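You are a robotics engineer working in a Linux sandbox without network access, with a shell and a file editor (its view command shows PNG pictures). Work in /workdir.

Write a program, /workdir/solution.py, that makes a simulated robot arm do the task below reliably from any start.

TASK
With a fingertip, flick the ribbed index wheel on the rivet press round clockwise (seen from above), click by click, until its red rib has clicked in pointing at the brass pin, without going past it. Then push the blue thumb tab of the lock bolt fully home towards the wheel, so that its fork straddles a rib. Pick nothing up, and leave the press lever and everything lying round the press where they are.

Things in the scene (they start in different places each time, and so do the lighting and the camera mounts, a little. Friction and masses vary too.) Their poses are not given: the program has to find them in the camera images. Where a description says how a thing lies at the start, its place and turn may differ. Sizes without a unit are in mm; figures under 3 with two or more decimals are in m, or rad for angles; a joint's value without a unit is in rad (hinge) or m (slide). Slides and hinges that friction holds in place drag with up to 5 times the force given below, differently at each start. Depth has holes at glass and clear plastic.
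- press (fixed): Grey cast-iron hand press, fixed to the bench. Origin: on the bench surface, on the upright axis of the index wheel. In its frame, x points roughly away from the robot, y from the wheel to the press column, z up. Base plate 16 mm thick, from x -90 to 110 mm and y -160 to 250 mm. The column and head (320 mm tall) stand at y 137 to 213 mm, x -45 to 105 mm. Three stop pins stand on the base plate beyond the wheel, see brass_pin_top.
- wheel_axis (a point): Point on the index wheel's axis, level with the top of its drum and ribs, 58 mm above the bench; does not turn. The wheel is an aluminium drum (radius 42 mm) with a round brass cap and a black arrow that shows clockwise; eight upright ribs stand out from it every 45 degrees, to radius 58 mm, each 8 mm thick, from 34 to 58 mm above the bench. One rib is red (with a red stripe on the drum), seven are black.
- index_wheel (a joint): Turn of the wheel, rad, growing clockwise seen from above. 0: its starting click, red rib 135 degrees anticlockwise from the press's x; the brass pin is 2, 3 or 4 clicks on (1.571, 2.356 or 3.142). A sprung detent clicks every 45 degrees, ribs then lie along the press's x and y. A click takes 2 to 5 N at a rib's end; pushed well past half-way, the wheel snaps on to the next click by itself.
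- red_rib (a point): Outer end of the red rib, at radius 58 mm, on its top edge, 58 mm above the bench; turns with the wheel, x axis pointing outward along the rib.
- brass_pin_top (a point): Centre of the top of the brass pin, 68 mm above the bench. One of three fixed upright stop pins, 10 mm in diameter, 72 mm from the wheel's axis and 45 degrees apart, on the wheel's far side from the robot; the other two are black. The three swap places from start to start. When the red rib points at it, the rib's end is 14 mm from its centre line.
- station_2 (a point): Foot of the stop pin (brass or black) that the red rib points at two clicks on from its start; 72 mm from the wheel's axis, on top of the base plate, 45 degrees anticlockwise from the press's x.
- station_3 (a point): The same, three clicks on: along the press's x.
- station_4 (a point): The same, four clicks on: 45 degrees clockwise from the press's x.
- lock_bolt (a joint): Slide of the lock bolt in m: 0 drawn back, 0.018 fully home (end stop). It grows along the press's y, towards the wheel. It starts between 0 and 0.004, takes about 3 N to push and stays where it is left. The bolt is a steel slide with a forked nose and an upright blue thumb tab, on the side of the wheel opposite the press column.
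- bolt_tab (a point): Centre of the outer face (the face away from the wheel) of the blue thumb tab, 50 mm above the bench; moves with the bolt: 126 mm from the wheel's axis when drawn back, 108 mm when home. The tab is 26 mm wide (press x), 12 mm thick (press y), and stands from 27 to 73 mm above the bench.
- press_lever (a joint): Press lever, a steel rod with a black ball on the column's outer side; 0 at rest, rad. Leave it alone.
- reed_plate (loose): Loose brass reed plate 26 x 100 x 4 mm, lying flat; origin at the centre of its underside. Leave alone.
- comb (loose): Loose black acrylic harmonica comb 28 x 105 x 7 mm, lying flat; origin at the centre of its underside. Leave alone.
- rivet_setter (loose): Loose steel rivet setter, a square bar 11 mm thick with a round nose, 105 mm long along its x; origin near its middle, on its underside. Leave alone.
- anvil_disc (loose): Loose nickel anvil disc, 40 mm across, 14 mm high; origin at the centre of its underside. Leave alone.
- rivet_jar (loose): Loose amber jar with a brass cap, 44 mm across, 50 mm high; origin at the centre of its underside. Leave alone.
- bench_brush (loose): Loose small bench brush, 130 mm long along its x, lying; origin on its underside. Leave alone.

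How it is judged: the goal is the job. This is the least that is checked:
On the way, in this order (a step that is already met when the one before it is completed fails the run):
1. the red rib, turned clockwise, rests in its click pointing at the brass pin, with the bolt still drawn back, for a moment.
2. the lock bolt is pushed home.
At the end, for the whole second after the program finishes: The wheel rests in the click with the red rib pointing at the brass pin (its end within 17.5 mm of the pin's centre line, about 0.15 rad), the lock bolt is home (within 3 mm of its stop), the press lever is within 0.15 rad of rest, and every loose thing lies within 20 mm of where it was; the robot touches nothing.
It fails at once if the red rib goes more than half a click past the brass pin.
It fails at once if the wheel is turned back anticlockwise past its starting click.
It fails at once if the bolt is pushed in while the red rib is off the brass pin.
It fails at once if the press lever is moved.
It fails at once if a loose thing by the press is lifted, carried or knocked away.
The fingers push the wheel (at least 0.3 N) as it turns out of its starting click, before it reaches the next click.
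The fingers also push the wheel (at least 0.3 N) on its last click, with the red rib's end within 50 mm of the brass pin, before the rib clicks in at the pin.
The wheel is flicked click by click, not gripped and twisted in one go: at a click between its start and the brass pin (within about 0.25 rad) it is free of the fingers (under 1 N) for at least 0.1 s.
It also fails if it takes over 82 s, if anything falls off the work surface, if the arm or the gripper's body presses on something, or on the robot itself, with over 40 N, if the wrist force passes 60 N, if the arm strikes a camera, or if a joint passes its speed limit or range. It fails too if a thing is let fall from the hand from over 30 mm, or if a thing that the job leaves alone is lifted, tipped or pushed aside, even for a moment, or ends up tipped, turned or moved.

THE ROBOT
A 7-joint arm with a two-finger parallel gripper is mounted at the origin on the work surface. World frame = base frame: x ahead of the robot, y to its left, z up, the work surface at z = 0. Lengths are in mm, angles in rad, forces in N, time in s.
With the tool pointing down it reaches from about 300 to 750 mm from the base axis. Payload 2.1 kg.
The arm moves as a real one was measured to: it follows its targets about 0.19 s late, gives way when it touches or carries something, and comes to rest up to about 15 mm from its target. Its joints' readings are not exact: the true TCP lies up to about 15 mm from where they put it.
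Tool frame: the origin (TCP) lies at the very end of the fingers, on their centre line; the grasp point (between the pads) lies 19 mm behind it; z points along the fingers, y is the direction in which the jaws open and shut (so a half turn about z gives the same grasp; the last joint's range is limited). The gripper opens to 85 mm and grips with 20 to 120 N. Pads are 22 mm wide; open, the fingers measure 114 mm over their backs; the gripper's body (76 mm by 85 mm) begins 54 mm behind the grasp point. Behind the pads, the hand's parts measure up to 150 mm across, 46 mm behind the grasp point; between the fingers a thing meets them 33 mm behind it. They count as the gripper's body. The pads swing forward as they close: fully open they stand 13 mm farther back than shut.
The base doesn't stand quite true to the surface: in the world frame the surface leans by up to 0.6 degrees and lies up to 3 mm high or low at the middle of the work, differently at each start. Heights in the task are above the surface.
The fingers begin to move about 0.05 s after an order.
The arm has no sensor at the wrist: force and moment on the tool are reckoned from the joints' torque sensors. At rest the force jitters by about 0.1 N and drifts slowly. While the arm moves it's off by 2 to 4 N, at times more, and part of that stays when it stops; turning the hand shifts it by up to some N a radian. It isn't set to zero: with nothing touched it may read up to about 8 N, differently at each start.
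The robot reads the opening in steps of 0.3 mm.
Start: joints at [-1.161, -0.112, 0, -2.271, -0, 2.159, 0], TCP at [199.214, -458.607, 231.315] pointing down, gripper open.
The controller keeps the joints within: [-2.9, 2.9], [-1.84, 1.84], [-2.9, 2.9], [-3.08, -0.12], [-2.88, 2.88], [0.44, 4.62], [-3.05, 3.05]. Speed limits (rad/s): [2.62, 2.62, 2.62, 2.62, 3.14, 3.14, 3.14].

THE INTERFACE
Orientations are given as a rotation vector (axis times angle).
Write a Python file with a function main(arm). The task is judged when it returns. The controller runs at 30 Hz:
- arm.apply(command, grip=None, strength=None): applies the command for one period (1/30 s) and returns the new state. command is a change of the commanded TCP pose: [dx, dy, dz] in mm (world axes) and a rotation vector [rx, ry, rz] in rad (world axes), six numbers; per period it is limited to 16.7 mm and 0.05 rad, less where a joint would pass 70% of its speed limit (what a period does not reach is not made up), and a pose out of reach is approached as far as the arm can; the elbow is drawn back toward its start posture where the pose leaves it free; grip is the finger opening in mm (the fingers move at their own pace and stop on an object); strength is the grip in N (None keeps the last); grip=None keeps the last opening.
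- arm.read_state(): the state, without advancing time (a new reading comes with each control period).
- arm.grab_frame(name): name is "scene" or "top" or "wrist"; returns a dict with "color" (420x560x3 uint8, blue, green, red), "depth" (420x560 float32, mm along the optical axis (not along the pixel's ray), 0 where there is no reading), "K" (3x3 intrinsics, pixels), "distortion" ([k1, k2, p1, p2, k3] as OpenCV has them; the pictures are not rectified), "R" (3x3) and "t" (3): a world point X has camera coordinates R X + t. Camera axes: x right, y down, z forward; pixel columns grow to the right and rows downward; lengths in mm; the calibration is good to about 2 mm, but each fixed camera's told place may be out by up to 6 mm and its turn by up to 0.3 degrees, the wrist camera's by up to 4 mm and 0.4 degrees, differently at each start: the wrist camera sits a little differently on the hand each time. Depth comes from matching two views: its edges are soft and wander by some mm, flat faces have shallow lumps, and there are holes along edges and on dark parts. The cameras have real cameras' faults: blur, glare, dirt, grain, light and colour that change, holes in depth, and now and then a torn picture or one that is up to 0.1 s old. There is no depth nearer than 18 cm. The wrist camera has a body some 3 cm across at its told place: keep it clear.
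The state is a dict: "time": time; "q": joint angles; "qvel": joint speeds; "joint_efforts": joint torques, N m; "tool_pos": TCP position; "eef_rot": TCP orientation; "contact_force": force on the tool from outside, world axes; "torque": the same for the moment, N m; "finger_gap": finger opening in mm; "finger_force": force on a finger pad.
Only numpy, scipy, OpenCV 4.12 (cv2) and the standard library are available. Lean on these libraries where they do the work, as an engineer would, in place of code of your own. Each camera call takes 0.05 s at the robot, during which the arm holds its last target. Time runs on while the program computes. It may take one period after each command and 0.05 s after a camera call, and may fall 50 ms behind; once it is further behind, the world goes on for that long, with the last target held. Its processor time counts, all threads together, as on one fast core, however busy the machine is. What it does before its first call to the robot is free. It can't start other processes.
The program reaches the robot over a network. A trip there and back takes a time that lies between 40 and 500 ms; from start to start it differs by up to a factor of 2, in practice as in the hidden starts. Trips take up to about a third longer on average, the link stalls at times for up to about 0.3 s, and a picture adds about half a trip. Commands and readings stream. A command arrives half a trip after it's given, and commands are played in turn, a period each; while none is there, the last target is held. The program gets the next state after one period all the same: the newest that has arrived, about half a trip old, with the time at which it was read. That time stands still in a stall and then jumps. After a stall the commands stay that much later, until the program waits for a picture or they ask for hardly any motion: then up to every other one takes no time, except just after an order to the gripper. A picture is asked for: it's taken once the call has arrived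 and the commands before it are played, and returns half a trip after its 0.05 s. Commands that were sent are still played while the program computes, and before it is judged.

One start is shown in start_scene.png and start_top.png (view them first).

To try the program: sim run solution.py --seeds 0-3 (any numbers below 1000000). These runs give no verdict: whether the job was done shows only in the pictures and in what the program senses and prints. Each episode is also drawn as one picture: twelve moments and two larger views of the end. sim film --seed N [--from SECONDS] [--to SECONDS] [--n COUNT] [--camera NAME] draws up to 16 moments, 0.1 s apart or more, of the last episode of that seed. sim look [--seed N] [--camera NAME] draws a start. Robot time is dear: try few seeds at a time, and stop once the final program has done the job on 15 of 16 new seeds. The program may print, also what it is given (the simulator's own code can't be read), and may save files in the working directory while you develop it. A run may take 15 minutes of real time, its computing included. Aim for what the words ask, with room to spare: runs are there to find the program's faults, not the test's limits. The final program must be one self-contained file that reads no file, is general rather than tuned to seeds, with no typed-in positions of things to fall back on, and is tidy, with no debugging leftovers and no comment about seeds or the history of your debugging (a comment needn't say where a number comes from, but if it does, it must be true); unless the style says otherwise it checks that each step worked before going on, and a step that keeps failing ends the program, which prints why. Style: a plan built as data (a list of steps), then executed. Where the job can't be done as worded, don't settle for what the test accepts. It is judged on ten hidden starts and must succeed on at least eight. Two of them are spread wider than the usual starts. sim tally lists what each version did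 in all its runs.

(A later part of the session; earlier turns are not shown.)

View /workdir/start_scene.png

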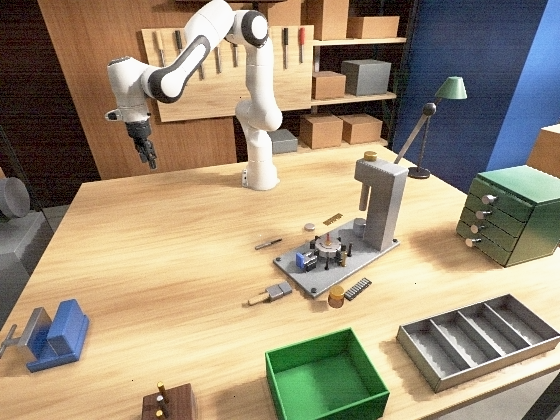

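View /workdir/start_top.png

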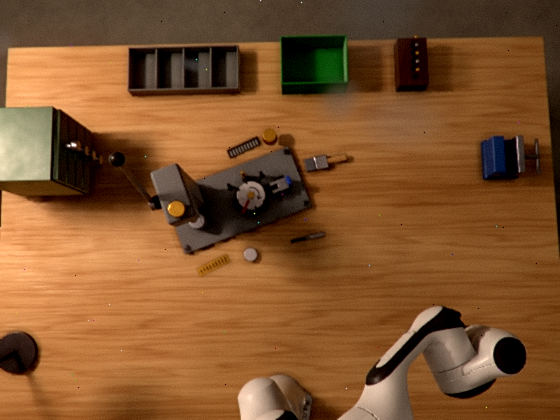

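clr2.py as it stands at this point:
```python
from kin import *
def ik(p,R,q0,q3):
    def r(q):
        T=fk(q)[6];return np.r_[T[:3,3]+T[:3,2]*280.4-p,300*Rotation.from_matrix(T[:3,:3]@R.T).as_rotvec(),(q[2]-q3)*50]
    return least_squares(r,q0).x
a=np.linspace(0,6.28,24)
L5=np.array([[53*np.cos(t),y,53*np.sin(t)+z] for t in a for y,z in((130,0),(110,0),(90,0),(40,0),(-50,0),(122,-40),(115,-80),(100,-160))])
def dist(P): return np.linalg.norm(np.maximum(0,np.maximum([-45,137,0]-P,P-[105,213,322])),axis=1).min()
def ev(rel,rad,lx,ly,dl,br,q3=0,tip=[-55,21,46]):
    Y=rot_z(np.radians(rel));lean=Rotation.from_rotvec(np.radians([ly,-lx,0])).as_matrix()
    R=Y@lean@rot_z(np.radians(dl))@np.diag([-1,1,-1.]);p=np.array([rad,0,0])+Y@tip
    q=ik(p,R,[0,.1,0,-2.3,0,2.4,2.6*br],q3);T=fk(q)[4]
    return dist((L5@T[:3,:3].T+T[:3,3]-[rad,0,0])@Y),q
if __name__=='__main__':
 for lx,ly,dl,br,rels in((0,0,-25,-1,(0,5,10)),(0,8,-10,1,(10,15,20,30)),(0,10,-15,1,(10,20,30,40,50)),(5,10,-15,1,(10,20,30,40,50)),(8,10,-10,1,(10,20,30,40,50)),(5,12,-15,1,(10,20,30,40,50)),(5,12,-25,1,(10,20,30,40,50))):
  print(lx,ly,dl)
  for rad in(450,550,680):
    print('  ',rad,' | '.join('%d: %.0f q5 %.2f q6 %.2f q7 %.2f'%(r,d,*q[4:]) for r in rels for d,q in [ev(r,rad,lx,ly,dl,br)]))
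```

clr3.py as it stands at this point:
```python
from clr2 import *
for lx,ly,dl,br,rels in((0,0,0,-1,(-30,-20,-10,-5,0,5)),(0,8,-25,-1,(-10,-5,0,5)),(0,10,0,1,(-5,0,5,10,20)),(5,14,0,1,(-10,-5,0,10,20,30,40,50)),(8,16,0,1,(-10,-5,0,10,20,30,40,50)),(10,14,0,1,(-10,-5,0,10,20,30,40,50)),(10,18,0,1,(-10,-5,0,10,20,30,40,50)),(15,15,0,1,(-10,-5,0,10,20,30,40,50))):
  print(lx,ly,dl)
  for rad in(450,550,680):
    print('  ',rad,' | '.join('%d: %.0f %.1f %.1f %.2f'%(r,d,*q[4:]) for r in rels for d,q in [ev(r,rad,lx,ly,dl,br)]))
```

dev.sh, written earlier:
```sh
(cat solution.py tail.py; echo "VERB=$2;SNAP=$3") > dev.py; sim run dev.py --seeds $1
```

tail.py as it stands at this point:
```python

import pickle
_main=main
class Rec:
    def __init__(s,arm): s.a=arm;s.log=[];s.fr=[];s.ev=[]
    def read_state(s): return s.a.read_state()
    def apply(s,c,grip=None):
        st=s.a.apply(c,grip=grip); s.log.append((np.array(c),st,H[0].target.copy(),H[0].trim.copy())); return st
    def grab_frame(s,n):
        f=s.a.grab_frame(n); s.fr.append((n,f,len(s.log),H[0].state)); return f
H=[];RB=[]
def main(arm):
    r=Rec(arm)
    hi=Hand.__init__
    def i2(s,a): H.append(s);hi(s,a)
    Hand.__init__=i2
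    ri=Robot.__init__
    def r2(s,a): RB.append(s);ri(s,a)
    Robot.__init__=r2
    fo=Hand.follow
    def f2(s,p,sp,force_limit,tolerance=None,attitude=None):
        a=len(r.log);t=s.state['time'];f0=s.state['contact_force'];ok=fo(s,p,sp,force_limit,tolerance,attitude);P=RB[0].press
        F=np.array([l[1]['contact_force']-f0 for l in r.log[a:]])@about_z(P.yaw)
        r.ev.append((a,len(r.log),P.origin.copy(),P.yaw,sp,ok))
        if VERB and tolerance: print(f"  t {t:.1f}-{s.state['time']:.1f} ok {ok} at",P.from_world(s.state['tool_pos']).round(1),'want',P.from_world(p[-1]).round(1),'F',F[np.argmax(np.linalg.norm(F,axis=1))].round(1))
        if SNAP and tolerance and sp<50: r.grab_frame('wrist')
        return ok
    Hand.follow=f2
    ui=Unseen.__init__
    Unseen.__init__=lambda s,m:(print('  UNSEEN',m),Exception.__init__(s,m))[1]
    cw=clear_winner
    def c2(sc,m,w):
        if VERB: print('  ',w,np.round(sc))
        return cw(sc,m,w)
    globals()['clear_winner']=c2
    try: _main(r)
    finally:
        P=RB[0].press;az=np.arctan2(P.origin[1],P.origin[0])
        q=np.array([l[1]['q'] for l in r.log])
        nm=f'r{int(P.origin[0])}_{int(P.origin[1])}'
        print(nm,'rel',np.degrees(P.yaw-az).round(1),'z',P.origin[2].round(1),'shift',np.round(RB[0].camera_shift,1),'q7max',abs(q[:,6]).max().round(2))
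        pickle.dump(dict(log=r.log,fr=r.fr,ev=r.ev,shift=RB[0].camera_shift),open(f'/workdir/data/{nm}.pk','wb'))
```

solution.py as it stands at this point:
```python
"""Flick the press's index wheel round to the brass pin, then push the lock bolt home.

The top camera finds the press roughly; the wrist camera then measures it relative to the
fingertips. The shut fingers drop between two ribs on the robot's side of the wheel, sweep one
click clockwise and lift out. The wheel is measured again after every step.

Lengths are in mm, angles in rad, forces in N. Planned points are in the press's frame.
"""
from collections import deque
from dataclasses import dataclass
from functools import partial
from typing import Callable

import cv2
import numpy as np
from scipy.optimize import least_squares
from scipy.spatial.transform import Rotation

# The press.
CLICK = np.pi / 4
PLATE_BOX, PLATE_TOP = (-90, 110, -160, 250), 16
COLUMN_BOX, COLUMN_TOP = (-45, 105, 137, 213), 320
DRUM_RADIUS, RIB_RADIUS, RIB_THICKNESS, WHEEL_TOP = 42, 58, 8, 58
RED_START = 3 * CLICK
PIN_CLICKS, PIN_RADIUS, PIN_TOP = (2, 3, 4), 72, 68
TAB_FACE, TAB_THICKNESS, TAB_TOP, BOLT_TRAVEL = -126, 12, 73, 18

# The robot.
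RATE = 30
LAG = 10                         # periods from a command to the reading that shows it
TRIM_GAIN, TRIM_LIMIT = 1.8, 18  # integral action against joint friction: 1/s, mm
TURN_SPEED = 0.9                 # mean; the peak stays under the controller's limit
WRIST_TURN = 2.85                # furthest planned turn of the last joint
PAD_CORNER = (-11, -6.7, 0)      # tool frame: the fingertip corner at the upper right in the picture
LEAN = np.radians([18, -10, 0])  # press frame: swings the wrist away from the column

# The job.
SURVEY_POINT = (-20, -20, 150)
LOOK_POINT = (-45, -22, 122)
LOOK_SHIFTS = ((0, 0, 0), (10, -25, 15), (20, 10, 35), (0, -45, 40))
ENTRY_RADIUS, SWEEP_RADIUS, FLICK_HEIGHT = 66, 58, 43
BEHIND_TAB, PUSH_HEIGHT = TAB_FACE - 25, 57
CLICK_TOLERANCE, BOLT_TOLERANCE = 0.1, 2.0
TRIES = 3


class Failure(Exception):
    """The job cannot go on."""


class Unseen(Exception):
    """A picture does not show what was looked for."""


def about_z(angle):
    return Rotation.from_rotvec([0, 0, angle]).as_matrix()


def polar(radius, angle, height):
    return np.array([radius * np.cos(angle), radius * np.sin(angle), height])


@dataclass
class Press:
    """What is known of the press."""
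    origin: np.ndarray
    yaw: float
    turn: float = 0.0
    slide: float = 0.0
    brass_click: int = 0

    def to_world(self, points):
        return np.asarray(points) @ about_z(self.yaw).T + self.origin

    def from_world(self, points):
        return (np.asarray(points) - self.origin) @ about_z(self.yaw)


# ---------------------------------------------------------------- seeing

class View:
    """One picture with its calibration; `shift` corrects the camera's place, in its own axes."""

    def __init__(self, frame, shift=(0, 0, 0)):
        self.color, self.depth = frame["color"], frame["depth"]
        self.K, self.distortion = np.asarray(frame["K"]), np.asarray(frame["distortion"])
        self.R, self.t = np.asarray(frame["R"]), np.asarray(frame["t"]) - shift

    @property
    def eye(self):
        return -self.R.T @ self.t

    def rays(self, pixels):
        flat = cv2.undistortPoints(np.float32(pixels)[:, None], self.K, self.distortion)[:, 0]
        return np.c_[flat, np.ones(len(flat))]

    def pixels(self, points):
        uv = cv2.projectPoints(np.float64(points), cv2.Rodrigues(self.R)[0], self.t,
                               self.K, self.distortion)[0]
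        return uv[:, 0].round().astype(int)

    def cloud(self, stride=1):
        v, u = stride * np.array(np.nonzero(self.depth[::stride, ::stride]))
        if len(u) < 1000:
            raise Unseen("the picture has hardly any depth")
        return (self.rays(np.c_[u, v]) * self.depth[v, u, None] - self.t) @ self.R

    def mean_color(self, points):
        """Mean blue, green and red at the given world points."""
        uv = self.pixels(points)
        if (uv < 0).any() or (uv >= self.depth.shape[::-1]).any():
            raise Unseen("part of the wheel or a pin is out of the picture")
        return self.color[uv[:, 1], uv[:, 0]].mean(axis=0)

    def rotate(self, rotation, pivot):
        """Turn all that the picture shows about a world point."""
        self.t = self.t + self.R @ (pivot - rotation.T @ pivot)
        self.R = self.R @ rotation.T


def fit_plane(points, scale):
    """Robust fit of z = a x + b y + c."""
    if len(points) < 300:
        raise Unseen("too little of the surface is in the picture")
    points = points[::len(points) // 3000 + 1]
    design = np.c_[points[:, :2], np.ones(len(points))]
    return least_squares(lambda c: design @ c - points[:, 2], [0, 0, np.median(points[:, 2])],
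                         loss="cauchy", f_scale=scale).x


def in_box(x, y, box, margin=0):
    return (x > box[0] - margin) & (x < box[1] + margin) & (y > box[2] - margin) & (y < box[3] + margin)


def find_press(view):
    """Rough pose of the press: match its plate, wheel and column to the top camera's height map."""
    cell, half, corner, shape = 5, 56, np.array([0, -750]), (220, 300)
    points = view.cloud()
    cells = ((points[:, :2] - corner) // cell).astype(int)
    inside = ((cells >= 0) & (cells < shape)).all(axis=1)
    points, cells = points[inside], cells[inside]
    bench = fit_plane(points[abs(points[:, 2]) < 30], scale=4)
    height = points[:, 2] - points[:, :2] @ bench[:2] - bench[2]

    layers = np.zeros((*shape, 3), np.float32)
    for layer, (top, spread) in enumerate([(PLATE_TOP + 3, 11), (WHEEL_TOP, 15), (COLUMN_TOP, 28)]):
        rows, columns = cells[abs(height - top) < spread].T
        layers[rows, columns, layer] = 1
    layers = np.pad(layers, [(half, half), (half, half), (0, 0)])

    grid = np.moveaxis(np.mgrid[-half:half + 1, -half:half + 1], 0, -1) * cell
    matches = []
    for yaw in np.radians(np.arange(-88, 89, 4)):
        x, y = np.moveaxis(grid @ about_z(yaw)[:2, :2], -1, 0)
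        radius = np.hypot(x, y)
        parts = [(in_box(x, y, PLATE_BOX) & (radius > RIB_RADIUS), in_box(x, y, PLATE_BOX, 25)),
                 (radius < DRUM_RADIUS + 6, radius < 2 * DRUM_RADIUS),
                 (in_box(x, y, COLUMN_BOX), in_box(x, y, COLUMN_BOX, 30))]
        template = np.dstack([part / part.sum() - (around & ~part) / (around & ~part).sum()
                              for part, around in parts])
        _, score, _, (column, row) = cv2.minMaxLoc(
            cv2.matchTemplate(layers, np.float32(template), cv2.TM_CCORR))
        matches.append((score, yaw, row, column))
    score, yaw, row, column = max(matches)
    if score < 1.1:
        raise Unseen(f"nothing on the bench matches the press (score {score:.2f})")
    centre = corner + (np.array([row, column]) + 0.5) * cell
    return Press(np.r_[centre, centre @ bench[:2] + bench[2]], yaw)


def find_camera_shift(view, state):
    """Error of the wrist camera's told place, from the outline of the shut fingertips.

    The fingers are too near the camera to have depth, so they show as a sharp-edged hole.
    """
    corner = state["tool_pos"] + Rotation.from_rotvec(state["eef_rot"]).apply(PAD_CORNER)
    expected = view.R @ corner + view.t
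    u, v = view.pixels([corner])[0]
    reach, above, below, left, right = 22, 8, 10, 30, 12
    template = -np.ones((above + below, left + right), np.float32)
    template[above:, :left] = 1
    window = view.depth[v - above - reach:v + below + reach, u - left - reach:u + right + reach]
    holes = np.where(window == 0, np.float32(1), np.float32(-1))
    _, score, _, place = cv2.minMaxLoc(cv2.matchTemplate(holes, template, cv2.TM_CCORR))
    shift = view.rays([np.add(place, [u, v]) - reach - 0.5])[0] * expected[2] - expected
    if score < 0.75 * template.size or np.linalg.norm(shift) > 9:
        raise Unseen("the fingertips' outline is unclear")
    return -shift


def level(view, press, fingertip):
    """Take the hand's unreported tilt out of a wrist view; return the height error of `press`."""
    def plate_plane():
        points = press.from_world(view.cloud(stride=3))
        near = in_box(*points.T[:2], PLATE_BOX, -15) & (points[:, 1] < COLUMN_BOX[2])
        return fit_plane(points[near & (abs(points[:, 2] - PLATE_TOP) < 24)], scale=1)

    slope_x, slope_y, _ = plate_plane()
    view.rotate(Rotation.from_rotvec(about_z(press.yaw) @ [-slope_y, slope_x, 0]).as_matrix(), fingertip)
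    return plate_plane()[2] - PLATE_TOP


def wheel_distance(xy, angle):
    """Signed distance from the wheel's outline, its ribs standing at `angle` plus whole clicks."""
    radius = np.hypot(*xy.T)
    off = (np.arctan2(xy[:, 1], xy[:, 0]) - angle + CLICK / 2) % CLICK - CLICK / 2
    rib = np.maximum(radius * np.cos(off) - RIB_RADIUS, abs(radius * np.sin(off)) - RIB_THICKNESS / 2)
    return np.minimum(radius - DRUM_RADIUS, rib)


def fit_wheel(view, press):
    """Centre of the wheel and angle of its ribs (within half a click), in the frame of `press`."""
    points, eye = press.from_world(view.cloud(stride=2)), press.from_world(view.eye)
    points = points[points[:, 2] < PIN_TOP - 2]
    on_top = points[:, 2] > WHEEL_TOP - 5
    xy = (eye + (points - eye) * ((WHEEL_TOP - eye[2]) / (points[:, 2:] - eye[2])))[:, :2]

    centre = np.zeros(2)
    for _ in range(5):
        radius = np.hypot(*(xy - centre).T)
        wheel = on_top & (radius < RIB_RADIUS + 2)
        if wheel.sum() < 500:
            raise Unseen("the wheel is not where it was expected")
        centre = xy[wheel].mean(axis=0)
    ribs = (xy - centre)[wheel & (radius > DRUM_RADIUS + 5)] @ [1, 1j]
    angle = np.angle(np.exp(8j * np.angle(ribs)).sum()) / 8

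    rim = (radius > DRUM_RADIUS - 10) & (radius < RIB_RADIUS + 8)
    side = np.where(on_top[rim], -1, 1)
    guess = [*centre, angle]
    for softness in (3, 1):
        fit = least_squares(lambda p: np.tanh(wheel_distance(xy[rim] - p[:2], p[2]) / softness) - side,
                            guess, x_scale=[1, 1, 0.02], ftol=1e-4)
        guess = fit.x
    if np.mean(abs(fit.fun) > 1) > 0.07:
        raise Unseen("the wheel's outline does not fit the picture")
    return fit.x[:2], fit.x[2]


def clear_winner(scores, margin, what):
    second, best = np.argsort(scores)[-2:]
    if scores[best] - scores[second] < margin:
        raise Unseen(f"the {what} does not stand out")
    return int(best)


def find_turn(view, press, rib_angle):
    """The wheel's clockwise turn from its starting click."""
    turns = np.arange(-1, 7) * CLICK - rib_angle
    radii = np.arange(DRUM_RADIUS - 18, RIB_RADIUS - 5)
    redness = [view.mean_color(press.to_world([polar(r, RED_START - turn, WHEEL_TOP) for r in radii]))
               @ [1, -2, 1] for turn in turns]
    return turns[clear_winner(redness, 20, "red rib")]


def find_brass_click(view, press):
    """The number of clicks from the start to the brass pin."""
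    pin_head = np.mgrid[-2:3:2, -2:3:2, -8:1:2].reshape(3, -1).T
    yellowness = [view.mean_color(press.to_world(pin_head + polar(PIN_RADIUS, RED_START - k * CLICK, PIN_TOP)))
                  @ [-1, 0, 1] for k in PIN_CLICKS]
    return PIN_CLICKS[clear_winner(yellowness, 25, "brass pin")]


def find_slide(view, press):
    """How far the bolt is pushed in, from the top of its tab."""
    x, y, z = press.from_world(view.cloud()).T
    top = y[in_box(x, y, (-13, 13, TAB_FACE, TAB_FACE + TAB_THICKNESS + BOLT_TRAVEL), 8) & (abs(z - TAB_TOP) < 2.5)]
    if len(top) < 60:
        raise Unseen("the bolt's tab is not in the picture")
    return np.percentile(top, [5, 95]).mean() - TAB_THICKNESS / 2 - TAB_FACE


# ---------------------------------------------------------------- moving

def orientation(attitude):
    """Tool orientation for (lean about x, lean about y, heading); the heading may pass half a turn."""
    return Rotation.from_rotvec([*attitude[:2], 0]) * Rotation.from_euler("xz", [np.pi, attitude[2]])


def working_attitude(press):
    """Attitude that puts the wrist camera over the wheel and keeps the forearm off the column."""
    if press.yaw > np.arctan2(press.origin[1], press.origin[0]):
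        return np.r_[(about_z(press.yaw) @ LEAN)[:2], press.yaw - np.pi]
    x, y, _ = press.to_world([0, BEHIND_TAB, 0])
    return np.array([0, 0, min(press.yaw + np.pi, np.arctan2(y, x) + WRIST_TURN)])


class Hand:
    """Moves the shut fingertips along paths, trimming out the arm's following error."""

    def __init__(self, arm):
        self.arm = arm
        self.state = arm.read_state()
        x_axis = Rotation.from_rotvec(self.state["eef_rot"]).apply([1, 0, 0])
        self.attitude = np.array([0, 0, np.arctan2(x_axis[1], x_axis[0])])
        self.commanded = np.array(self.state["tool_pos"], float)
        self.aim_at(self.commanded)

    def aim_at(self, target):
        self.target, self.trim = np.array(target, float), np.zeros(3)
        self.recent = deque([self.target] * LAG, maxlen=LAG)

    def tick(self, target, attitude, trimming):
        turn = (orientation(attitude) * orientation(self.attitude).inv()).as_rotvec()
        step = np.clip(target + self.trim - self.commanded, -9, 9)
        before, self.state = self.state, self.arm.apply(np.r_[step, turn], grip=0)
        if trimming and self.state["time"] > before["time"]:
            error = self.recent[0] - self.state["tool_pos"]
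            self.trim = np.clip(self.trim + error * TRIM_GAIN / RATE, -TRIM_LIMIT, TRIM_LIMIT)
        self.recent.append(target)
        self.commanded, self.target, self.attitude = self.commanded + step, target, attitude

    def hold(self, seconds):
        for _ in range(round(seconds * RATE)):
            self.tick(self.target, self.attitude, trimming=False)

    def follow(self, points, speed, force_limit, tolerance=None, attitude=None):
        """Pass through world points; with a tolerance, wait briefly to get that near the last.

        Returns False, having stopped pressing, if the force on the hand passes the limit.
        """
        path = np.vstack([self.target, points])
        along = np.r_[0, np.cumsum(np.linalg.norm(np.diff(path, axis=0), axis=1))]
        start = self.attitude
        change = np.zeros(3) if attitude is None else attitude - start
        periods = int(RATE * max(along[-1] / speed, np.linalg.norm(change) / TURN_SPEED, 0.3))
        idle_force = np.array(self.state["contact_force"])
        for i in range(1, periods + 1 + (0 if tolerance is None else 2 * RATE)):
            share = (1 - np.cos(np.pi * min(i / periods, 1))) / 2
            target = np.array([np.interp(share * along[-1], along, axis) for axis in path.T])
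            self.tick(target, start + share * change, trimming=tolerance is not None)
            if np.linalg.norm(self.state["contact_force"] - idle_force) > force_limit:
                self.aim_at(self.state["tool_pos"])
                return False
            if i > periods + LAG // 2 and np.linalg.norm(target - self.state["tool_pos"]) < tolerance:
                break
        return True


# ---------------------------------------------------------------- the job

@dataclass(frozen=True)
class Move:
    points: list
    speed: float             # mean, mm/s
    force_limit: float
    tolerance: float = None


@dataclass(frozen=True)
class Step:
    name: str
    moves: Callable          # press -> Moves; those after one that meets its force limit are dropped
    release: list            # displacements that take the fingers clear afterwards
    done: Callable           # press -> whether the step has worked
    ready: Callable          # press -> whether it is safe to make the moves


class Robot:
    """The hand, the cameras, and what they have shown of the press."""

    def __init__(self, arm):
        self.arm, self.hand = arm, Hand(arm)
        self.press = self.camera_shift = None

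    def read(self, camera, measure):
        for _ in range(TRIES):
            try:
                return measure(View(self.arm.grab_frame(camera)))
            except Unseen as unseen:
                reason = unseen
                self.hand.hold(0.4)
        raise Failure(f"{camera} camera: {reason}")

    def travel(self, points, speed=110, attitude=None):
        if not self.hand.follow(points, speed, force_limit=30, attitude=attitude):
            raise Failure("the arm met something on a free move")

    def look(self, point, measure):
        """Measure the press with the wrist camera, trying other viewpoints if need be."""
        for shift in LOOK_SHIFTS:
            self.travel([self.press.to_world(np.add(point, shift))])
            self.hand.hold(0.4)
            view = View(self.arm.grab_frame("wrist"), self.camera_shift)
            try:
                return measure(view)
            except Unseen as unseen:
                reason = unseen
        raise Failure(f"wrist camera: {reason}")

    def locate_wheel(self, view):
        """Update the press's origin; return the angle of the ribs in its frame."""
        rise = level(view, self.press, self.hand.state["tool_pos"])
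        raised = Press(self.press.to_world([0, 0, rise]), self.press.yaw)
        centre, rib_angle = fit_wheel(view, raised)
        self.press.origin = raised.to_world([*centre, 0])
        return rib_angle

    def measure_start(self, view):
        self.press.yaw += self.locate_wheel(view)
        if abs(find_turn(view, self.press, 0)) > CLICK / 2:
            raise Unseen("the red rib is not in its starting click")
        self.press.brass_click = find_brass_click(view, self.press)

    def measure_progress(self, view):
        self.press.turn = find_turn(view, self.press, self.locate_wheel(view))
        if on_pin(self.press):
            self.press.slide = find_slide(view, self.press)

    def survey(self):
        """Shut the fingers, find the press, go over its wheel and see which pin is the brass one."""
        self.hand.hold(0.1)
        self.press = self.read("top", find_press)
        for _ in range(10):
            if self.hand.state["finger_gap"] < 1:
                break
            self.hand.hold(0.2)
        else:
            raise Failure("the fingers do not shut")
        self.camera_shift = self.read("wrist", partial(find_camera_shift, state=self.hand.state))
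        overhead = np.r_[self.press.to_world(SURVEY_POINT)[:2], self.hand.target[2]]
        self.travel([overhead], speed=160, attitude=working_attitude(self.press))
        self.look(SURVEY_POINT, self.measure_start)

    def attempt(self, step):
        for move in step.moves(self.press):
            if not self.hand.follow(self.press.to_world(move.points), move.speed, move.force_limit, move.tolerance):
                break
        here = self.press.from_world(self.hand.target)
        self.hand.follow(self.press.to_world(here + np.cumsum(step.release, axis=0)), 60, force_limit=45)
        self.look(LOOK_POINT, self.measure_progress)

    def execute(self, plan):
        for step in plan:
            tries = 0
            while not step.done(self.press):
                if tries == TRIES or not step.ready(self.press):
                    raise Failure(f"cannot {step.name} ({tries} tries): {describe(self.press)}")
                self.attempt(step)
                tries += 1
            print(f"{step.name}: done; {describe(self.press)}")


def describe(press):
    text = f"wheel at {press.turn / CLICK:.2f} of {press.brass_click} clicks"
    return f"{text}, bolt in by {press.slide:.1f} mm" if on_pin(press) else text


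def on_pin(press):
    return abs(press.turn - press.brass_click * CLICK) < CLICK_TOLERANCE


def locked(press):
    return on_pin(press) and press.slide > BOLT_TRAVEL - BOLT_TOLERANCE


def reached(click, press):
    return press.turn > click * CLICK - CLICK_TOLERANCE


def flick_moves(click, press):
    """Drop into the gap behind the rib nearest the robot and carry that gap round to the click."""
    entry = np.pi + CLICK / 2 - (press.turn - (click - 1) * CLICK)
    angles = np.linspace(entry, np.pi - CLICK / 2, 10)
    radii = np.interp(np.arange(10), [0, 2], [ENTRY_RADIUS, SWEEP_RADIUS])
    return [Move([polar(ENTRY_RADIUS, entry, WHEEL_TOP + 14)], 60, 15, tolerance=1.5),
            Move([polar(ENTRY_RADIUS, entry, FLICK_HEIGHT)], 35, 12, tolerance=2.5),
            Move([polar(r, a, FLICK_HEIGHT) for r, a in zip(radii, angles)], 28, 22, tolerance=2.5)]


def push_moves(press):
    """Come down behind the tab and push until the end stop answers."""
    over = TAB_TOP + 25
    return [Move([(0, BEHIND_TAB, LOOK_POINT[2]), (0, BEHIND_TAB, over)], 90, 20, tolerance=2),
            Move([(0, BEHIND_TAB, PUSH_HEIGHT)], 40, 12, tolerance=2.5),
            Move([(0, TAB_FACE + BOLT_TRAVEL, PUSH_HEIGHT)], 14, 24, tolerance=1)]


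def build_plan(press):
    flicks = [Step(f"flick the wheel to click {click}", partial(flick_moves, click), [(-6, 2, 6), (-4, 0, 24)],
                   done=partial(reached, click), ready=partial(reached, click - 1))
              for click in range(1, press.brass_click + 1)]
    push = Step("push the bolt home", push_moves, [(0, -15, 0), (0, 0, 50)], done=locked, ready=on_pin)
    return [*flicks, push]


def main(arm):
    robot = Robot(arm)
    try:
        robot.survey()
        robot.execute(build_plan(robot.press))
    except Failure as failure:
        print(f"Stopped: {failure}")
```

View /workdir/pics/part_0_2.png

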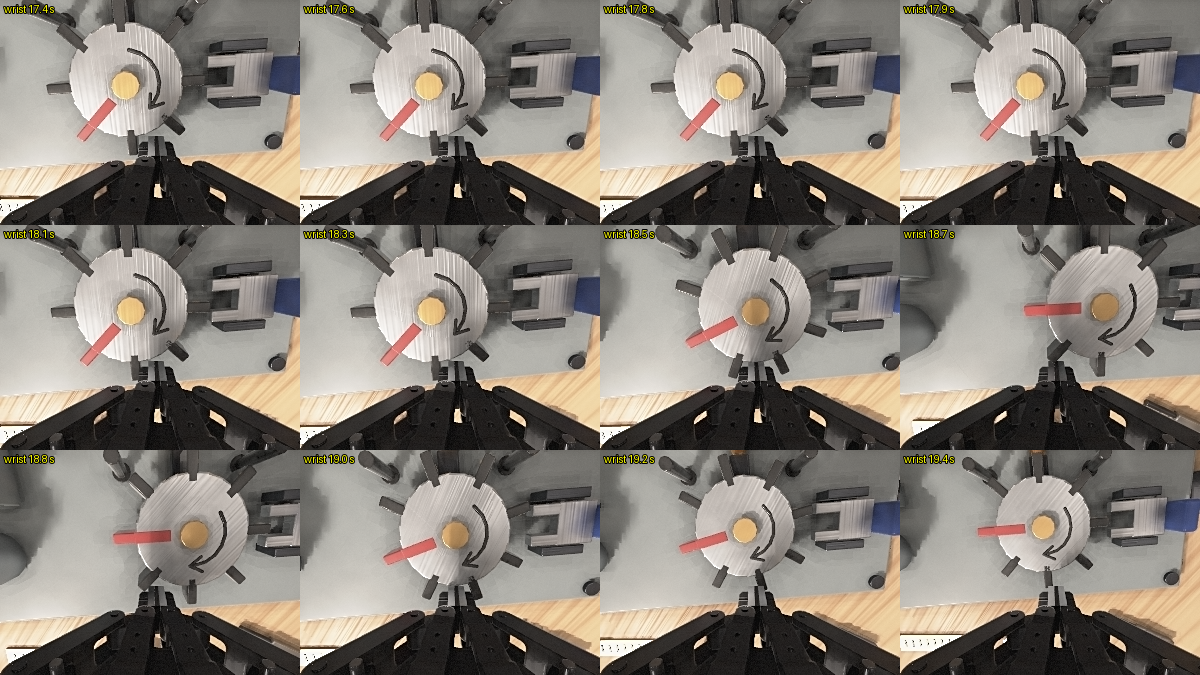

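```bash
cd /workdir; cat > clr3.py <<'E'
from clr2 import *
def e2(r,rad,lx,ly,dl,br):
    o=[ev(r,rad,lx,ly,dl,br,tip=[-58,y,43]) for y in(30,55,80)]
    return '%d: %s q6 %.1f q7 %.2f'%(r,'/'.join('%.0f'%a[0] for a in o),o[0][1][5],o[0][1][6])
R=(-5,5,15,25,35,50)
for lx,ly,dl,br,rels in((0,0,-25,-1,(-30,-20,-10,-5,0,5,10)),(10,18,0,1,R),(10,22,0,1,R),(15,20,0,1,R),(14,24,0,1,R),(20,15,0,1,R),(20,20,0,1,R)):
  print(lx,ly,dl)
  for rad in(460,560,680):
    print('  ',rad,' | '.join(e2(r,rad,lx,ly,dl,br) for r in rels))
E
python3 clr3.py
```

```text
0 0 -25
   460 -30: 111/99/83 q6 2.7 q7 -2.05 | -20: 95/90/77 q6 2.7 q7 -2.24 | -10: 77/76/69 q6 2.7 q7 -2.43 | -5: 67/68/65 q6 2.7 q7 -2.53 | 0: 56/60/60 q6 2.7 q7 -2.63 | 5: 45/51/56 q6 2.8 q7 -2.73 | 10: 31/40/48 q6 2.8 q7 -2.83
   560 -30: 110/98/82 q6 2.6 q7 -2.08 | -20: 93/88/75 q6 2.6 q7 -2.26 | -10: 76/74/68 q6 2.6 q7 -2.45 | -5: 65/66/64 q6 2.6 q7 -2.55 | 0: 55/58/59 q6 2.6 q7 -2.65 | 5: 44/50/54 q6 2.6 q7 -2.74 | 10: 31/37/44 q6 2.6 q7 -2.84
   680 -30: 107/96/81 q6 2.4 q7 -2.10 | -20: 91/86/74 q6 2.4 q7 -2.28 | -10: 73/71/66 q6 2.4 q7 -2.47 | -5: 63/64/62 q6 2.4 q7 -2.56 | 0: 53/56/57 q6 2.5 q7 -2.66 | 5: 42/47/51 q6 2.5 q7 -2.75 | 10: 29/34/40 q6 2.5 q7 -2.85
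10 18 0
   460 -5: 30/16/7 q6 2.8 q7 2.23 | 5: 23/9/0 q6 2.8 q7 2.13 | 15: 24/3/0 q6 2.7 q7 2.03 | 25: 31/10/0 q6 2.6 q7 1.93 | 35: 39/16/0 q6 2.5 q7 1.83 | 50: 53/29/7 q6 2.4 q7 1.68
   560 -5: 46/32/20 q6 2.8 q7 2.41 | 5: 35/21/9 q6 2.7 q7 2.28 | 15: 26/10/0 q6 2.6 q7 2.16 | 25: 24/4/0 q6 2.5 q7 2.05 | 35: 31/8/0 q6 2.4 q7 1.94 | 50: 45/21/1 q6 2.3 q7 1.77
   680 -5: 64/51/46 q6 2.7 q7 2.64 | 5: 51/36/25 q6 2.6 q7 2.48 | 15: 39/24/10 q6 2.5 q7 2.33 | 25: 28/13/0 q6 2.4 q7 2.20 | 35: 23/2/0 q6 2.3 q7 2.07 | 50: 34/13/0 q6 2.1 q7 1.88
10 22 0
   460 -5: 42/22/5 q6 2.8 q7 2.12 | 5: 44/20/0 q6 2.7 q7 2.05 | 15: 49/25/6 q6 2.6 q7 1.97 | 25: 55/30/9 q6 2.5 q7 1.89 | 35: 61/38/15 q6 2.4 q7 1.81 | 50: 74/50/26 q6 2.3 q7 1.68
   560 -5: 51/35/21 q6 2.7 q7 2.30 | 5: 45/26/12 q6 2.6 q7 2.20 | 15: 42/21/3 q6 2.5 q7 2.11 | 25: 46/23/3 q6 2.4 q7 2.01 | 35: 53/30/9 q6 2.3 q7 1.91 | 50: 62/42/19 q6 2.2 q7 1.76
   680 -5: 69/53/40 q6 2.6 q7 2.52 | 5: 59/42/28 q6 2.5 q7 2.39 | 15: 50/32/16 q6 2.4 q7 2.27 | 25: 43/22/9 q6 2.3 q7 2.16 | 35: 45/21/2 q6 2.2 q7 2.05 | 50: 48/33/11 q6 2.0 q7 1.88
15 20 0
   460 -5: 44/22/5 q6 2.8 q7 1.91 | 5: 48/24/4 q6 2.8 q7 1.87 | 15: 53/30/9 q6 2.7 q7 1.81 | 25: 60/36/14 q6 2.6 q7 1.74 | 35: 66/42/19 q6 2.5 q7 1.66 | 50: 76/52/28 q6 2.4 q7 1.55
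   560 -5: 46/31/20 q6 2.8 q7 2.13 | 5: 42/24/13 q6 2.7 q7 2.05 | 15: 42/20/3 q6 2.6 q7 1.96 | 25: 48/24/5 q6 2.5 q7 1.87 | 35: 55/33/10 q6 2.4 q7 1.79 | 50: 67/44/20 q6 2.3 q7 1.65
   680 -5: 68/56/46 q6 2.7 q7 2.42 | 5: 58/43/31 q6 2.6 q7 2.28 | 15: 48/33/20 q6 2.5 q7 2.16 | 25: 42/24/9 q6 2.4 q7 2.05 | 35: 42/22/5 q6 2.3 q7 1.94 | 50: 50/33/12 q6 2.1 q7 1.78
14 24 0
   460 -5: 65/41/20 q6 2.8 q7 1.90 | 5: 68/44/21 q6 2.7 q7 1.87 | 15: 73/48/26 q6 2.6 q7 1.81 | 25: 78/54/30 q6 2.5 q7 1.75 | 35: 85/60/36 q6 2.4 q7 1.69 | 50: 93/69/45 q6 2.3 q7 1.58
   560 -5: 59/39/23 q6 2.7 q7 2.09 | 5: 59/36/17 q6 2.6 q7 2.03 | 15: 62/38/16 q6 2.5 q7 1.96 | 25: 67/44/21 q6 2.4 q7 1.88 | 35: 74/50/28 q6 2.3 q7 1.80 | 50: 80/61/38 q6 2.2 q7 1.68
   680 -5: 74/58/45 q6 2.7 q7 2.35 | 5: 66/49/35 q6 2.5 q7 2.25 | 15: 60/41/25 q6 2.4 q7 2.15 | 25: 59/37/17 q6 2.3 q7 2.05 | 35: 62/38/18 q6 2.2 q7 1.95 | 50: 63/46/29 q6 2.0 q7 1.81
20 15 0
   460 -5: 47/25/4 q6 3.0 q7 1.62 | 5: 47/24/4 q6 2.9 q7 1.62 | 15: 49/27/8 q6 2.8 q7 1.60 | 25: 54/31/10 q6 2.7 q7 1.55 | 35: 58/36/13 q6 2.6 q7 1.48 | 50: 69/46/24 q6 2.5 q7 1.38
   560 -5: 33/22/16 q6 3.0 q7 1.94 | 5: 30/15/6 q6 2.9 q7 1.87 | 15: 33/12/0 q6 2.8 q7 1.79 | 25: 39/19/2 q6 2.7 q7 1.71 | 35: 46/24/6 q6 2.6 q7 1.63 | 50: 57/34/15 q6 2.4 q7 1.50
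   680 -5: 65/58/60 q6 2.9 q7 2.36 | 5: 51/41/35 q6 2.8 q7 2.19 | 15: 40/29/20 q6 2.7 q7 2.05 | 25: 32/18/11 q6 2.6 q7 1.93 | 35: 31/12/0 q6 2.5 q7 1.82 | 50: 44/22/4 q6 2.3 q7 1.66
20 20 0
   460 -5: 73/49/27 q6 2.9 q7 1.62 | 5: 72/49/26 q6 2.8 q7 1.62 | 15: 75/50/29 q6 2.7 q7 1.60 | 25: 78/55/32 q6 2.6 q7 1.56 | 35: 82/58/36 q6 2.5 q7 1.50 | 50: 90/67/43 q6 2.4 q7 1.41
   560 -5: 53/32/16 q6 2.9 q7 1.86 | 5: 56/32/13 q6 2.8 q7 1.82 | 15: 59/37/15 q6 2.7 q7 1.77 | 25: 65/42/22 q6 2.6 q7 1.71 | 35: 71/48/25 q6 2.4 q7 1.64 | 50: 80/57/34 q6 2.3 q7 1.53
   680 -5: 68/56/46 q6 2.8 q7 2.20 | 5: 59/45/35 q6 2.7 q7 2.09 | 15: 54/38/25 q6 2.6 q7 2.00 | 25: 52/33/18 q6 2.5 q7 1.91 | 35: 55/34/14 q6 2.3 q7 1.82 | 50: 61/45/24 q6 2.2 q7 1.68
```

```bash
cd /workdir; python3 - <<'E'
s=open('solution.py').read()
def rep(a,b):
    global s
    assert s.count(a)==1,a
    s=s.replace(a,b)
def between(a,b,new):
    global s
    i=s.index(a);j=s.index(b,i);s=s[:i]+new+s[j:]
rep('''on the robot's side of the wheel, sweep one
click clockwise and lift out. The wheel is measured again after every step.''','''on the robot's side of the wheel and push
along its tangent, a line on which they run off the rib's end before the next click, then lift
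out. The wheel is measured again after every step.''')
rep("LAG = 10                         # periods from a command to the reading that shows it","MIN_LAG, MAX_LAG = 9, 15         # periods from a command to the reading that shows it")
rep("[18, -10, 0]","[24, -14, 0]")
rep("ENTRY_RADIUS, SWEEP_RADIUS, FLICK_HEIGHT = 66, 58, 43","ENTRY_RADIUS, FLICK_X, FLICK_END_Y, FLICK_HEIGHT = 65, -57, 34, 41")
rep("LOOK_POINT = (-45, -22, 122)","LOOK_POINT = (-48, -22, 122)")
between("    def aim_at(","# ---------------------------------------------------------------- the job",'''    def aim_at(self, target):
        self.target, self.trim = np.array(target, float), np.zeros(3)
        self.recent = deque([self.target] * MAX_LAG, maxlen=MAX_LAG)

    def tick(self, target, attitude, trim_axes=NO_AXES):
        """One control period; the following error is integrated along `trim_axes` (a projection)."""
        turn = (orientation(attitude) * orientation(self.attitude).inv()).as_rotvec()
        step = np.clip(target + self.trim - self.commanded, -9, 9)
        before, self.state = self.state, self.arm.apply(np.r_[step, turn], grip=0)
        if self.state["time"] > before["time"]:
            error = min(np.array(self.recent)[:-MIN_LAG] - self.state["tool_pos"], key=np.linalg.norm)
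            self.trim = np.clip(self.trim + trim_axes @ error * TRIM_GAIN / RATE, -TRIM_LIMIT, TRIM_LIMIT)
        self.recent.append(target)
        self.commanded, self.target, self.attitude = self.commanded + step, target, attitude

    def hold(self, seconds):
        for _ in range(round(seconds * RATE)):
            self.tick(self.target, self.attitude)

    def ease_off(self):
        """Stop pressing: aim at where the fingers are."""
        self.aim_at(self.state["tool_pos"])
        self.hold(0.6)

    def follow(self, points, speed, force_limit, tolerance=None, attitude=None):
        """Pass through world points; with a tolerance, wait briefly to get that near the last.

        Returns False if the force on the hand passes the limit.
        """
        path = np.vstack([self.target, points])
        along = np.r_[0, np.cumsum(np.linalg.norm(np.diff(path, axis=0), axis=1))]
        start = self.attitude
        change = np.zeros(3) if attitude is None else attitude - start
        periods = int(RATE * max(along[-1] / speed, np.linalg.norm(change) / TURN_SPEED, 0.3))
        settling, trim_axes = (0, NO_AXES) if tolerance is None else (int(1.5 * RATE), ALL_AXES)
        idle_force = np.array(self.state["contact_force"])
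        for i in range(1, periods + settling + 1):
            share = (1 - np.cos(np.pi * min(i / periods, 1))) / 2
            target = np.array([np.interp(share * along[-1], along, axis) for axis in path.T])
            self.tick(target, start + share * change, trim_axes)
            if np.linalg.norm(self.state["contact_force"] - idle_force) > force_limit:
                self.ease_off()
                return False
            if i > periods and np.linalg.norm(target - self.state["tool_pos"]) < tolerance:
                break
        return True

    def push(self, end, speed, force_limit):
        """Push towards a world point. Returns False if the thing does not give way.

        The arm is soft, so force is built up by aiming ever further along the line, past `end`
        if need be. Once the fingers are half-way there, the aim is put on `end` itself.
        """
        start, length = self.target, np.linalg.norm(end - self.target)
        direction = (end - start) / length
        across = ALL_AXES - np.outer(direction, direction)
        idle_force, force = np.array(self.state["contact_force"]), 0
        for reach in np.arange(0, MAX_PUSH_REACH, speed / RATE):
            self.tick(start + reach * direction, self.attitude, across if force < 5 else NO_AXES)
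            force = np.linalg.norm(self.state["contact_force"] - idle_force)
            if force > force_limit:
                break
            if (self.state["tool_pos"] - start) @ direction > length / 2:
                self.target = end
                self.hold(0.5)
                return True
        self.ease_off()
        return False


''')
rep("WRIST_TURN =","ALL_AXES, NO_AXES = np.eye(3), np.zeros((3, 3))\nMAX_PUSH_REACH = 130             # how far the aim may run on from the start of a push\nWRIST_TURN =")
between("@dataclass(frozen=True)\nclass Move","@dataclass(frozen=True)\nclass Step",'''@dataclass(frozen=True)
class Move:
    points: list
    speed: float             # mean, mm/s
    force_limit: float
    tolerance: float

    def run(self, hand, press):
        return hand.follow(press.to_world(self.points), self.speed, self.force_limit, self.tolerance)


@dataclass(frozen=True)
class Push:
    end: tuple
    speed: float
    force_limit: float

    def run(self, hand, press):
        return hand.push(press.to_world(self.end), self.speed, self.force_limit)


''')
rep("# press -> Moves; those after one that meets its force limit are dropped","# press -> Moves and Pushes; meeting a force limit ends the list")
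between("            if not self.hand.follow(self.press.to_world(move","        self.look(LOOK_POINT",'''            if not move.run(self.hand, self.press):
                break
        here = self.press.from_world(self.hand.target)
        self.travel(self.press.to_world(here + np.cumsum(step.release, axis=0)), speed=80)
''')
between("def flick_moves","def main",'''def flick_moves(click, press):
    """Drop into the gap behind the rib nearest the robot and push that rib along the tangent."""
    gap = np.pi + CLICK / 2 - (press.turn - (click - 1) * CLICK)
    x, y, _ = polar(ENTRY_RADIUS, gap, 0)
    return [Move([(x, y, WHEEL_TOP + 40), (x, y, WHEEL_TOP + 14)], 55, 15, tolerance=2.5),
            Move([(x, y, FLICK_HEIGHT + 4), (FLICK_X, y + 3, FLICK_HEIGHT)], 30, 12, tolerance=2.5),
            Push((FLICK_X, FLICK_END_Y, FLICK_HEIGHT), 35, 36)]


def bolt_moves(press):
    """Come down behind the tab and push at the wheel's rim; the bolt's end stop halts the push."""
    return [Move([(0, BEHIND_TAB, LOOK_POINT[2]), (0, BEHIND_TAB, TAB_TOP + 18)], 85, 20, tolerance=2.5),
            Move([(0, BEHIND_TAB, PUSH_HEIGHT)], 30, 12, tolerance=2.5),
            Push((0, -RIB_RADIUS, PUSH_HEIGHT), 30, 21)]


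def build_plan(press):
    flicks = [Step(f"flick the wheel to click {click}", partial(flick_moves, click), [(-8, 0, 10), (0, 0, 38)],
                   done=partial(reached, click), ready=partial(reached, click - 1))
              for click in range(1, press.brass_click + 1)]
    lock = Step("push the bolt home", bolt_moves, [(0, -18, 0), (0, 0, 55)], done=locked, ready=on_pin)
    return [*flicks, lock]


''')
open('solution.py','w').write(s)
s=open('tail.py').read()
rep("        if SNAP and tolerance and sp<50: r.grab_frame('wrist')\n","        if SNAP and tolerance and sp<50: r.grab_frame('wrist')\n")
rep("    ui=Unseen","""    pu=Hand.push
    def p2(s,e,sp,fl):
        a=len(r.log);t=s.state['time'];f0=s.state['contact_force'];ok=pu(s,e,sp,fl);P=RB[0].press
        F=np.array([l[1]['contact_force']-f0 for l in r.log[a:]])@about_z(P.yaw);X=P.from_world([l[1]['tool_pos'] for l in r.log[a:]]);k=np.argmax(np.linalg.norm(F,axis=1))
        r.ev.append((a,len(r.log),P.origin.copy(),P.yaw,sp,ok))
        print(f"  push {t:.1f}-{s.state['time']:.1f} {ok} from",X[0].round(),'peakF',F[k].round(),'at',X[k].round(),'far',X[X[:,1].argmax()].round(),'end',X[-1].round())
        return ok
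    Hand.push=p2
    ui=Unseen""")
open('tail.py','w').write(s)
E
sh dev.sh 0-3 1 0
```

```text
seed 0: ran (47.93 s, 0.54 s of it while the program computed)
  peaks (forces smoothed over 0.04 s; joint_speed as a share of its limit): {'wrist_N': 31.55, 'joint_speed': 0.45}
  printed:
       red rib [ 1. 56. -1.  1. -1. -3.  2.  5.]
       brass pin [  7. 123.  17.]
      t 5.2-8.3 ok True at [-59.2 -24.5  74.1] want [-60.1 -24.9  72. ] F [1.4 1.8 0.1]
      t 8.3-10.2 ok True at [-59.3 -21.5  40.5] want [-57.  -21.9  41. ] F [-1.1 -2.  -1.1]
      push 10.2-13.9 True from [-59. -22.  41.] peakF [ -9. -30.   9.] at [-52.  -7.  42.] far [-53.  87.  39.] end [-54.  65.  37.]
       red rib [-3.  0. 68. -1. -1. -3.  0. -0.]
    flick the wheel to click 1: done; wheel at 1.00 of 3 clicks
      t 15.6-18.0 ok True at [-61.2 -24.8  74.2] want [-60.1 -24.8  72. ] F [2.6 0.1 1.4]
      t 18.0-19.4 ok True at [-58.4 -22.6  39.1] want [-57.  -21.8  41. ] F [ 2.4 -1.1  0.3]
      push 19.4-22.9 True from [-58. -22.  39.] peakF [ -6. -23.   6.] at [-52.  -7.  41.] far [-52.  71.  40.] end [-53.  70.  39.]
       red rib [ 1.  1. -1. 88. -2.  0. -1.  0.]
    flick the wheel to click 2: done; wheel at 2.00 of 3 clicks
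      t 24.5-27.1 ok True at [-60.8 -25.1  74. ] want [-60.  -24.9  72. ] F [ 0.2 -0.   3. ]
      t 27.1-28.7 ok True at [-58.1 -22.   39.7] want [-57.  -21.9  41. ] F [0.5 0.3 1. ]
      push 28.7-31.8 True from [-58. -22.  40.] peakF [ -5. -22.   6.] at [-52.  -7.  41.] far [-51.  41.  40.] end [-52.  40.  40.]
       red rib [ 3.  1.  0.  1. 83.  0. -1.  2.]
      UNSEEN the bolt's tab is not in the picture
       red rib [ 1. -0.  1. -1. 79. -2. -3. -3.]
    flick the wheel to click 3: done; wheel at 3.00 of 3 clicks, bolt in by 2.9 mm
      t 34.6-37.2 ok True at [   0.5 -149.    91.7] want [   0. -151.   91.] F [-0.6  0.2  1.9]
      t 37.2-38.5 ok True at [  -0.  -150.7   59.3] want [   0. -151.   57.] F [ 1.7 -1.7  1.7]
      push 38.5-42.8 False from [  -0. -151.   59.] peakF [  1. -24.  -3.] at [   6. -115.   55.] far [   6. -115.   55.] end [   5. -117.   55.]
       red rib [ 1.  3.  0. -1. 90. -2. -1. -1.]
      UNSEEN the bolt's tab is not in the picture
       red rib [ 1.  1.  6. -1. 78. -2. -3.  1.]
    push the bolt home: done; wheel at 3.00 of 3 clicks, bolt in by 19.8 mm
    r586_-183 rel 4.7 z 8.0 shift [-1.5 -4.  -0. ] q7max 2.5
seed 1: ran (40.61 s, 0.59 s of it while the program computed)
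  peaks (forces smoothed over 0.04 s; joint_speed as a share of its limit): {'wrist_N': 28.29, 'joint_speed': 0.3}
  printed:
       red rib [ -1. 187. -10.  -5.  -9. -13.  -9.  -6.]
       brass pin [108.  10.   3.]
      t 6.4-9.6 ok True at [-59.3 -24.7  74.4] want [-60.1 -24.9  72. ] F [ 2.3 -1.7  1.3]
      t 9.6-11.5 ok True at [-59.  -21.3  40. ] want [-57.  -21.9  41. ] F [ 0.1 -2.3 -2. ]
      push 11.5-15.2 True from [-59. -21.  40.] peakF [ -6. -27.   4.] at [-53.  -7.  42.] far [-46.  84.  35.] end [-47.  58.  39.]
       red rib [ -7. -11. 211.  -6.  -7. -11. -10.  -9.]
    flick the wheel to click 1: done; wheel at 1.00 of 2 clicks
      t 16.8-19.6 ok True at [-62.8 -24.6  72.7] want [-60.1 -24.6  72. ] F [2.7 0.7 2.1]
      t 19.6-20.9 ok True at [-58.6 -22.9  40.5] want [-57.  -21.6  41. ] F [-0.9 -1.1 -0.4]
      push 20.9-24.6 True from [-58. -23.  40.] peakF [ -9. -25.  11.] at [-49.  39.  36.] far [-48.  74.  35.] end [-50.  52.  39.]
       red rib [ -8.  -5.  -3. 209. -10. -10.  -9.  -6.]
      UNSEEN the bolt's tab is not in the picture
       red rib [ -8.  -7.  -3. 208.  -8.  -8.  -7.  -7.]
    flick the wheel to click 2: done; wheel at 2.00 of 2 clicks, bolt in by 4.8 mm
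      t 27.2-29.9 ok True at [   0.8 -149.1   90.7] want [  -0. -151.   91.] F [1.7 1.7 2. ]
      t 29.9-31.3 ok True at [  -0.7 -149.9   58.6] want [  -0. -151.   57.] F [ 1.8 -0.6  2. ]
      push 31.3-35.5 False from [  -1. -150.   58.] peakF [  4. -22.  -6.] at [   4. -115.   53.] far [   4. -115.   53.] end [   3. -116.   53.]
       red rib [ -7.  -3.  -4. 210.  -9.  -9.  -4.  -4.]
      UNSEEN the bolt's tab is not in the picture
       red rib [-10.  -6.  -5. 208.  -7.  -8.  -8. -10.]
    push the bolt home: done; wheel at 2.00 of 2 clicks, bolt in by 19.2 mm
    r620_63 rel 18.0 z 4.1 shift [ 2.9 -3.6 -0. ] q7max 2.36
seed 2: ran (42.98 s, 0.49 s of it while the program computed)
  peaks (forces smoothed over 0.04 s; joint_speed as a share of its limit): {'wrist_N': 27.37, 'joint_speed': 0.34}
  printed:
       red rib [ -4. 155.  -8.  -5.  -6.  -8.  -5.  -8.]
       brass pin [ 10. 172.  11.]
      t 6.0-8.2 ok True at [-60.  -25.1  74.5] want [-60.1 -24.9  72. ] F [ 0.1 -0.2 -1.7]
      t 8.2-10.3 ok True at [-58.5 -23.   42.5] want [-57.  -21.9  41. ] F [-0.4 -0.8 -1.8]
      push 10.3-13.1 True from [-58. -23.  43.] peakF [ -1. -27.  10.] at [-57. -13.  42.] far [-57.  50.  41.] end [-56.  46.  40.]
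       red rib [ -6.   2. 152.  -8.  -6.  -7.  -5.  -5.]
    flick the wheel to click 1: done; wheel at 1.00 of 3 clicks
      t 14.7-17.1 ok True at [-61.4 -25.1  73.7] want [-60. -25.  72.] F [-1.3 -1.2  3.2]
      t 17.1-18.4 ok True at [-58.9 -23.1  41.7] want [-57. -22.  41.] F [0.6 1.1 1.1]
      push 18.4-20.3 True from [-59. -23.  41.] peakF [-0. -5. -1.] at [-54.  31.  40.] far [-54.  31.  40.] end [-54.  31.  40.]
       red rib [ -8.   1.  -5. 167.  -7.  -6.  -6.  -6.]
    flick the wheel to click 2: done; wheel at 2.00 of 3 clicks
      t 21.9-24.4 ok True at [-61.1 -25.   73.8] want [-60. -25.  72.] F [-2.8 -0.8  3.3]
      t 24.4-25.8 ok True at [-58.3 -23.2  42.4] want [-57. -22.  41.] F [ 0.9  0.8 -1.7]
      push 25.8-28.4 True from [-58. -23.  42.] peakF [ -2. -25.   7.] at [-58. -14.  42.] far [-57.  46.  41.] end [-56.  43.  40.]
       red rib [ -7.   1.  -6.  -7. 169.  -8.  -6.  -6.]
    flick the wheel to click 3: done; wheel at 3.00 of 3 clicks, bolt in by 3.1 mm
      t 30.0-33.7 ok True at [   1.1 -148.7   86.2] want [  -0. -151.   91.] F [-0.8  3.1  0.4]
      t 33.7-35.2 ok True at [   1.2 -151.7   59. ] want [  -0. -151.   57.] F [2.1 1.7 0.4]
      push 35.2-38.7 False from [   1. -152.   58.] peakF [ -4. -26.   4.] at [  -4. -124.   55.] far [  -4. -124.   55.] end [  -4. -126.   55.]
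       red rib [ -0.   1.  -3.  -6. 169.  -7.  -4.  -6.]
    push the bolt home: done; wheel at 3.00 of 3 clicks, bolt in by 18.9 mm
    r468_-179 rel -29.2 z 4.4 shift [-0.6 -4.5 -0. ] q7max 2.85
seed 3: ran (53.57 s, 0.55 s of it while the program computed)
  peaks (forces smoothed over 0.04 s; joint_speed as a share of its limit): {'wrist_N': 27.94, 'joint_speed': 0.46}
  printed:
       red rib [  4. 128.   3.   3.   5.   5.   4.   4.]
       brass pin [  0.   6. 122.]
      t 4.9-8.1 ok True at [-58.7 -24.3  74. ] want [-60.1 -24.9  72. ] F [ 2.  -0.3  1. ]
      t 8.1-10.1 ok True at [-58.5 -20.4  39.8] want [-57.  -21.9  41. ] F [-1.2  0.2 -1.8]
      push 10.1-13.8 True from [-58. -21.  40.] peakF [ -3. -29.  -0.] at [-52.  -7.  42.] far [-51.  79.  32.] end [-51.  68.  34.]
       red rib [  6.   5. 148.   5.   5.   4.   4.   4.]
    flick the wheel to click 1: done; wheel at 1.00 of 4 clicks
      t 15.5-18.1 ok True at [-61.4 -23.3  73.3] want [-60.  -24.9  72. ] F [ 1.4 -1.3  3.4]
      t 18.1-19.4 ok True at [-58.4 -23.   41.3] want [-57.  -21.9  41. ] F [1.7 0.1 0.6]
      push 19.4-21.5 True from [-58. -23.  41.] peakF [-2. -3.  3.] at [-51. -11.  38.] far [-59.  30.  39.] end [-59.  30.  39.]
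       red rib [  6.   6.   3. 129.   4.   5.   4.   4.]
    flick the wheel to click 2: done; wheel at 2.00 of 4 clicks
      t 23.2-25.6 ok True at [-60.6 -23.9  74. ] want [-60. -25.  72.] F [ 1.2 -1.2  1.9]
      t 25.6-26.9 ok True at [-58.6 -23.1  41.3] want [-57. -22.  41.] F [1.7 0.2 1.8]
      push 26.9-29.0 True from [-58. -23.  41.] peakF [-1. -6.  1.] at [-51.  -9.  39.] far [-55.  31.  37.] end [-55.  31.  37.]
       red rib [  5.   9.   6.   5. 118.   6.   4.   3.]
    flick the wheel to click 3: done; wheel at 3.00 of 4 clicks
      t 30.6-33.2 ok True at [-61.2 -23.8  73.8] want [-60. -25.  72.] F [ 1.  -1.2  3. ]
      t 33.2-34.5 ok True at [-58.9 -23.4  41.7] want [-57. -22.  41.] F [1.6 0.1 1.2]
      push 34.5-37.8 True from [-58. -23.  41.] peakF [ -2. -25.  -0.] at [-51.  -7.  40.] far [-53.  49.  35.] end [-54.  45.  37.]
       red rib [  5.   7.   5.   6.   4. 119.   5.   3.]
      UNSEEN the bolt's tab is not in the picture
       red rib [  5.   7.   5.   7.   5. 111.   5.   7.]
    flick the wheel to click 4: done; wheel at 4.00 of 4 clicks, bolt in by 4.4 mm
      t 40.5-43.1 ok True at [  -0.2 -148.7   91.1] want [  -0. -151.   91.] F [-0.8  2.4  0.6]
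      t 43.1-44.5 ok True at [   0.5 -151.1   59.4] want [  -0. -151.   57.] F [-0.2 -0.9  2.7]
      push 44.5-48.4 False from [   1. -151.   59.] peakF [  5. -21.  -9.] at [   3. -115.   52.] far [   3. -115.   52.] end [   3. -116.   52.]
       red rib [  6.   9.   5.   4.   4. 114.   5.   5.]
      UNSEEN the bolt's tab is not in the picture
       red rib [  7.   7.   4.   7.   5. 112.   6.   5.]
    push the bolt home: done; wheel at 4.00 of 4 clicks, bolt in by 19.2 mm
    r505_-179 rel 23.2 z 2.2 shift [-0.2 -2.3 -0. ] q7max 2.18
seed 0 drawn, picture: /workdir/pics/film_14_0.png
seed 1 drawn, picture: /workdir/pics/film_14_1.png
seed 2 drawn, picture: /workdir/pics/film_14_2.png
seed 3 drawn, picture: /workdir/pics/film_14_3.png
4 run
```

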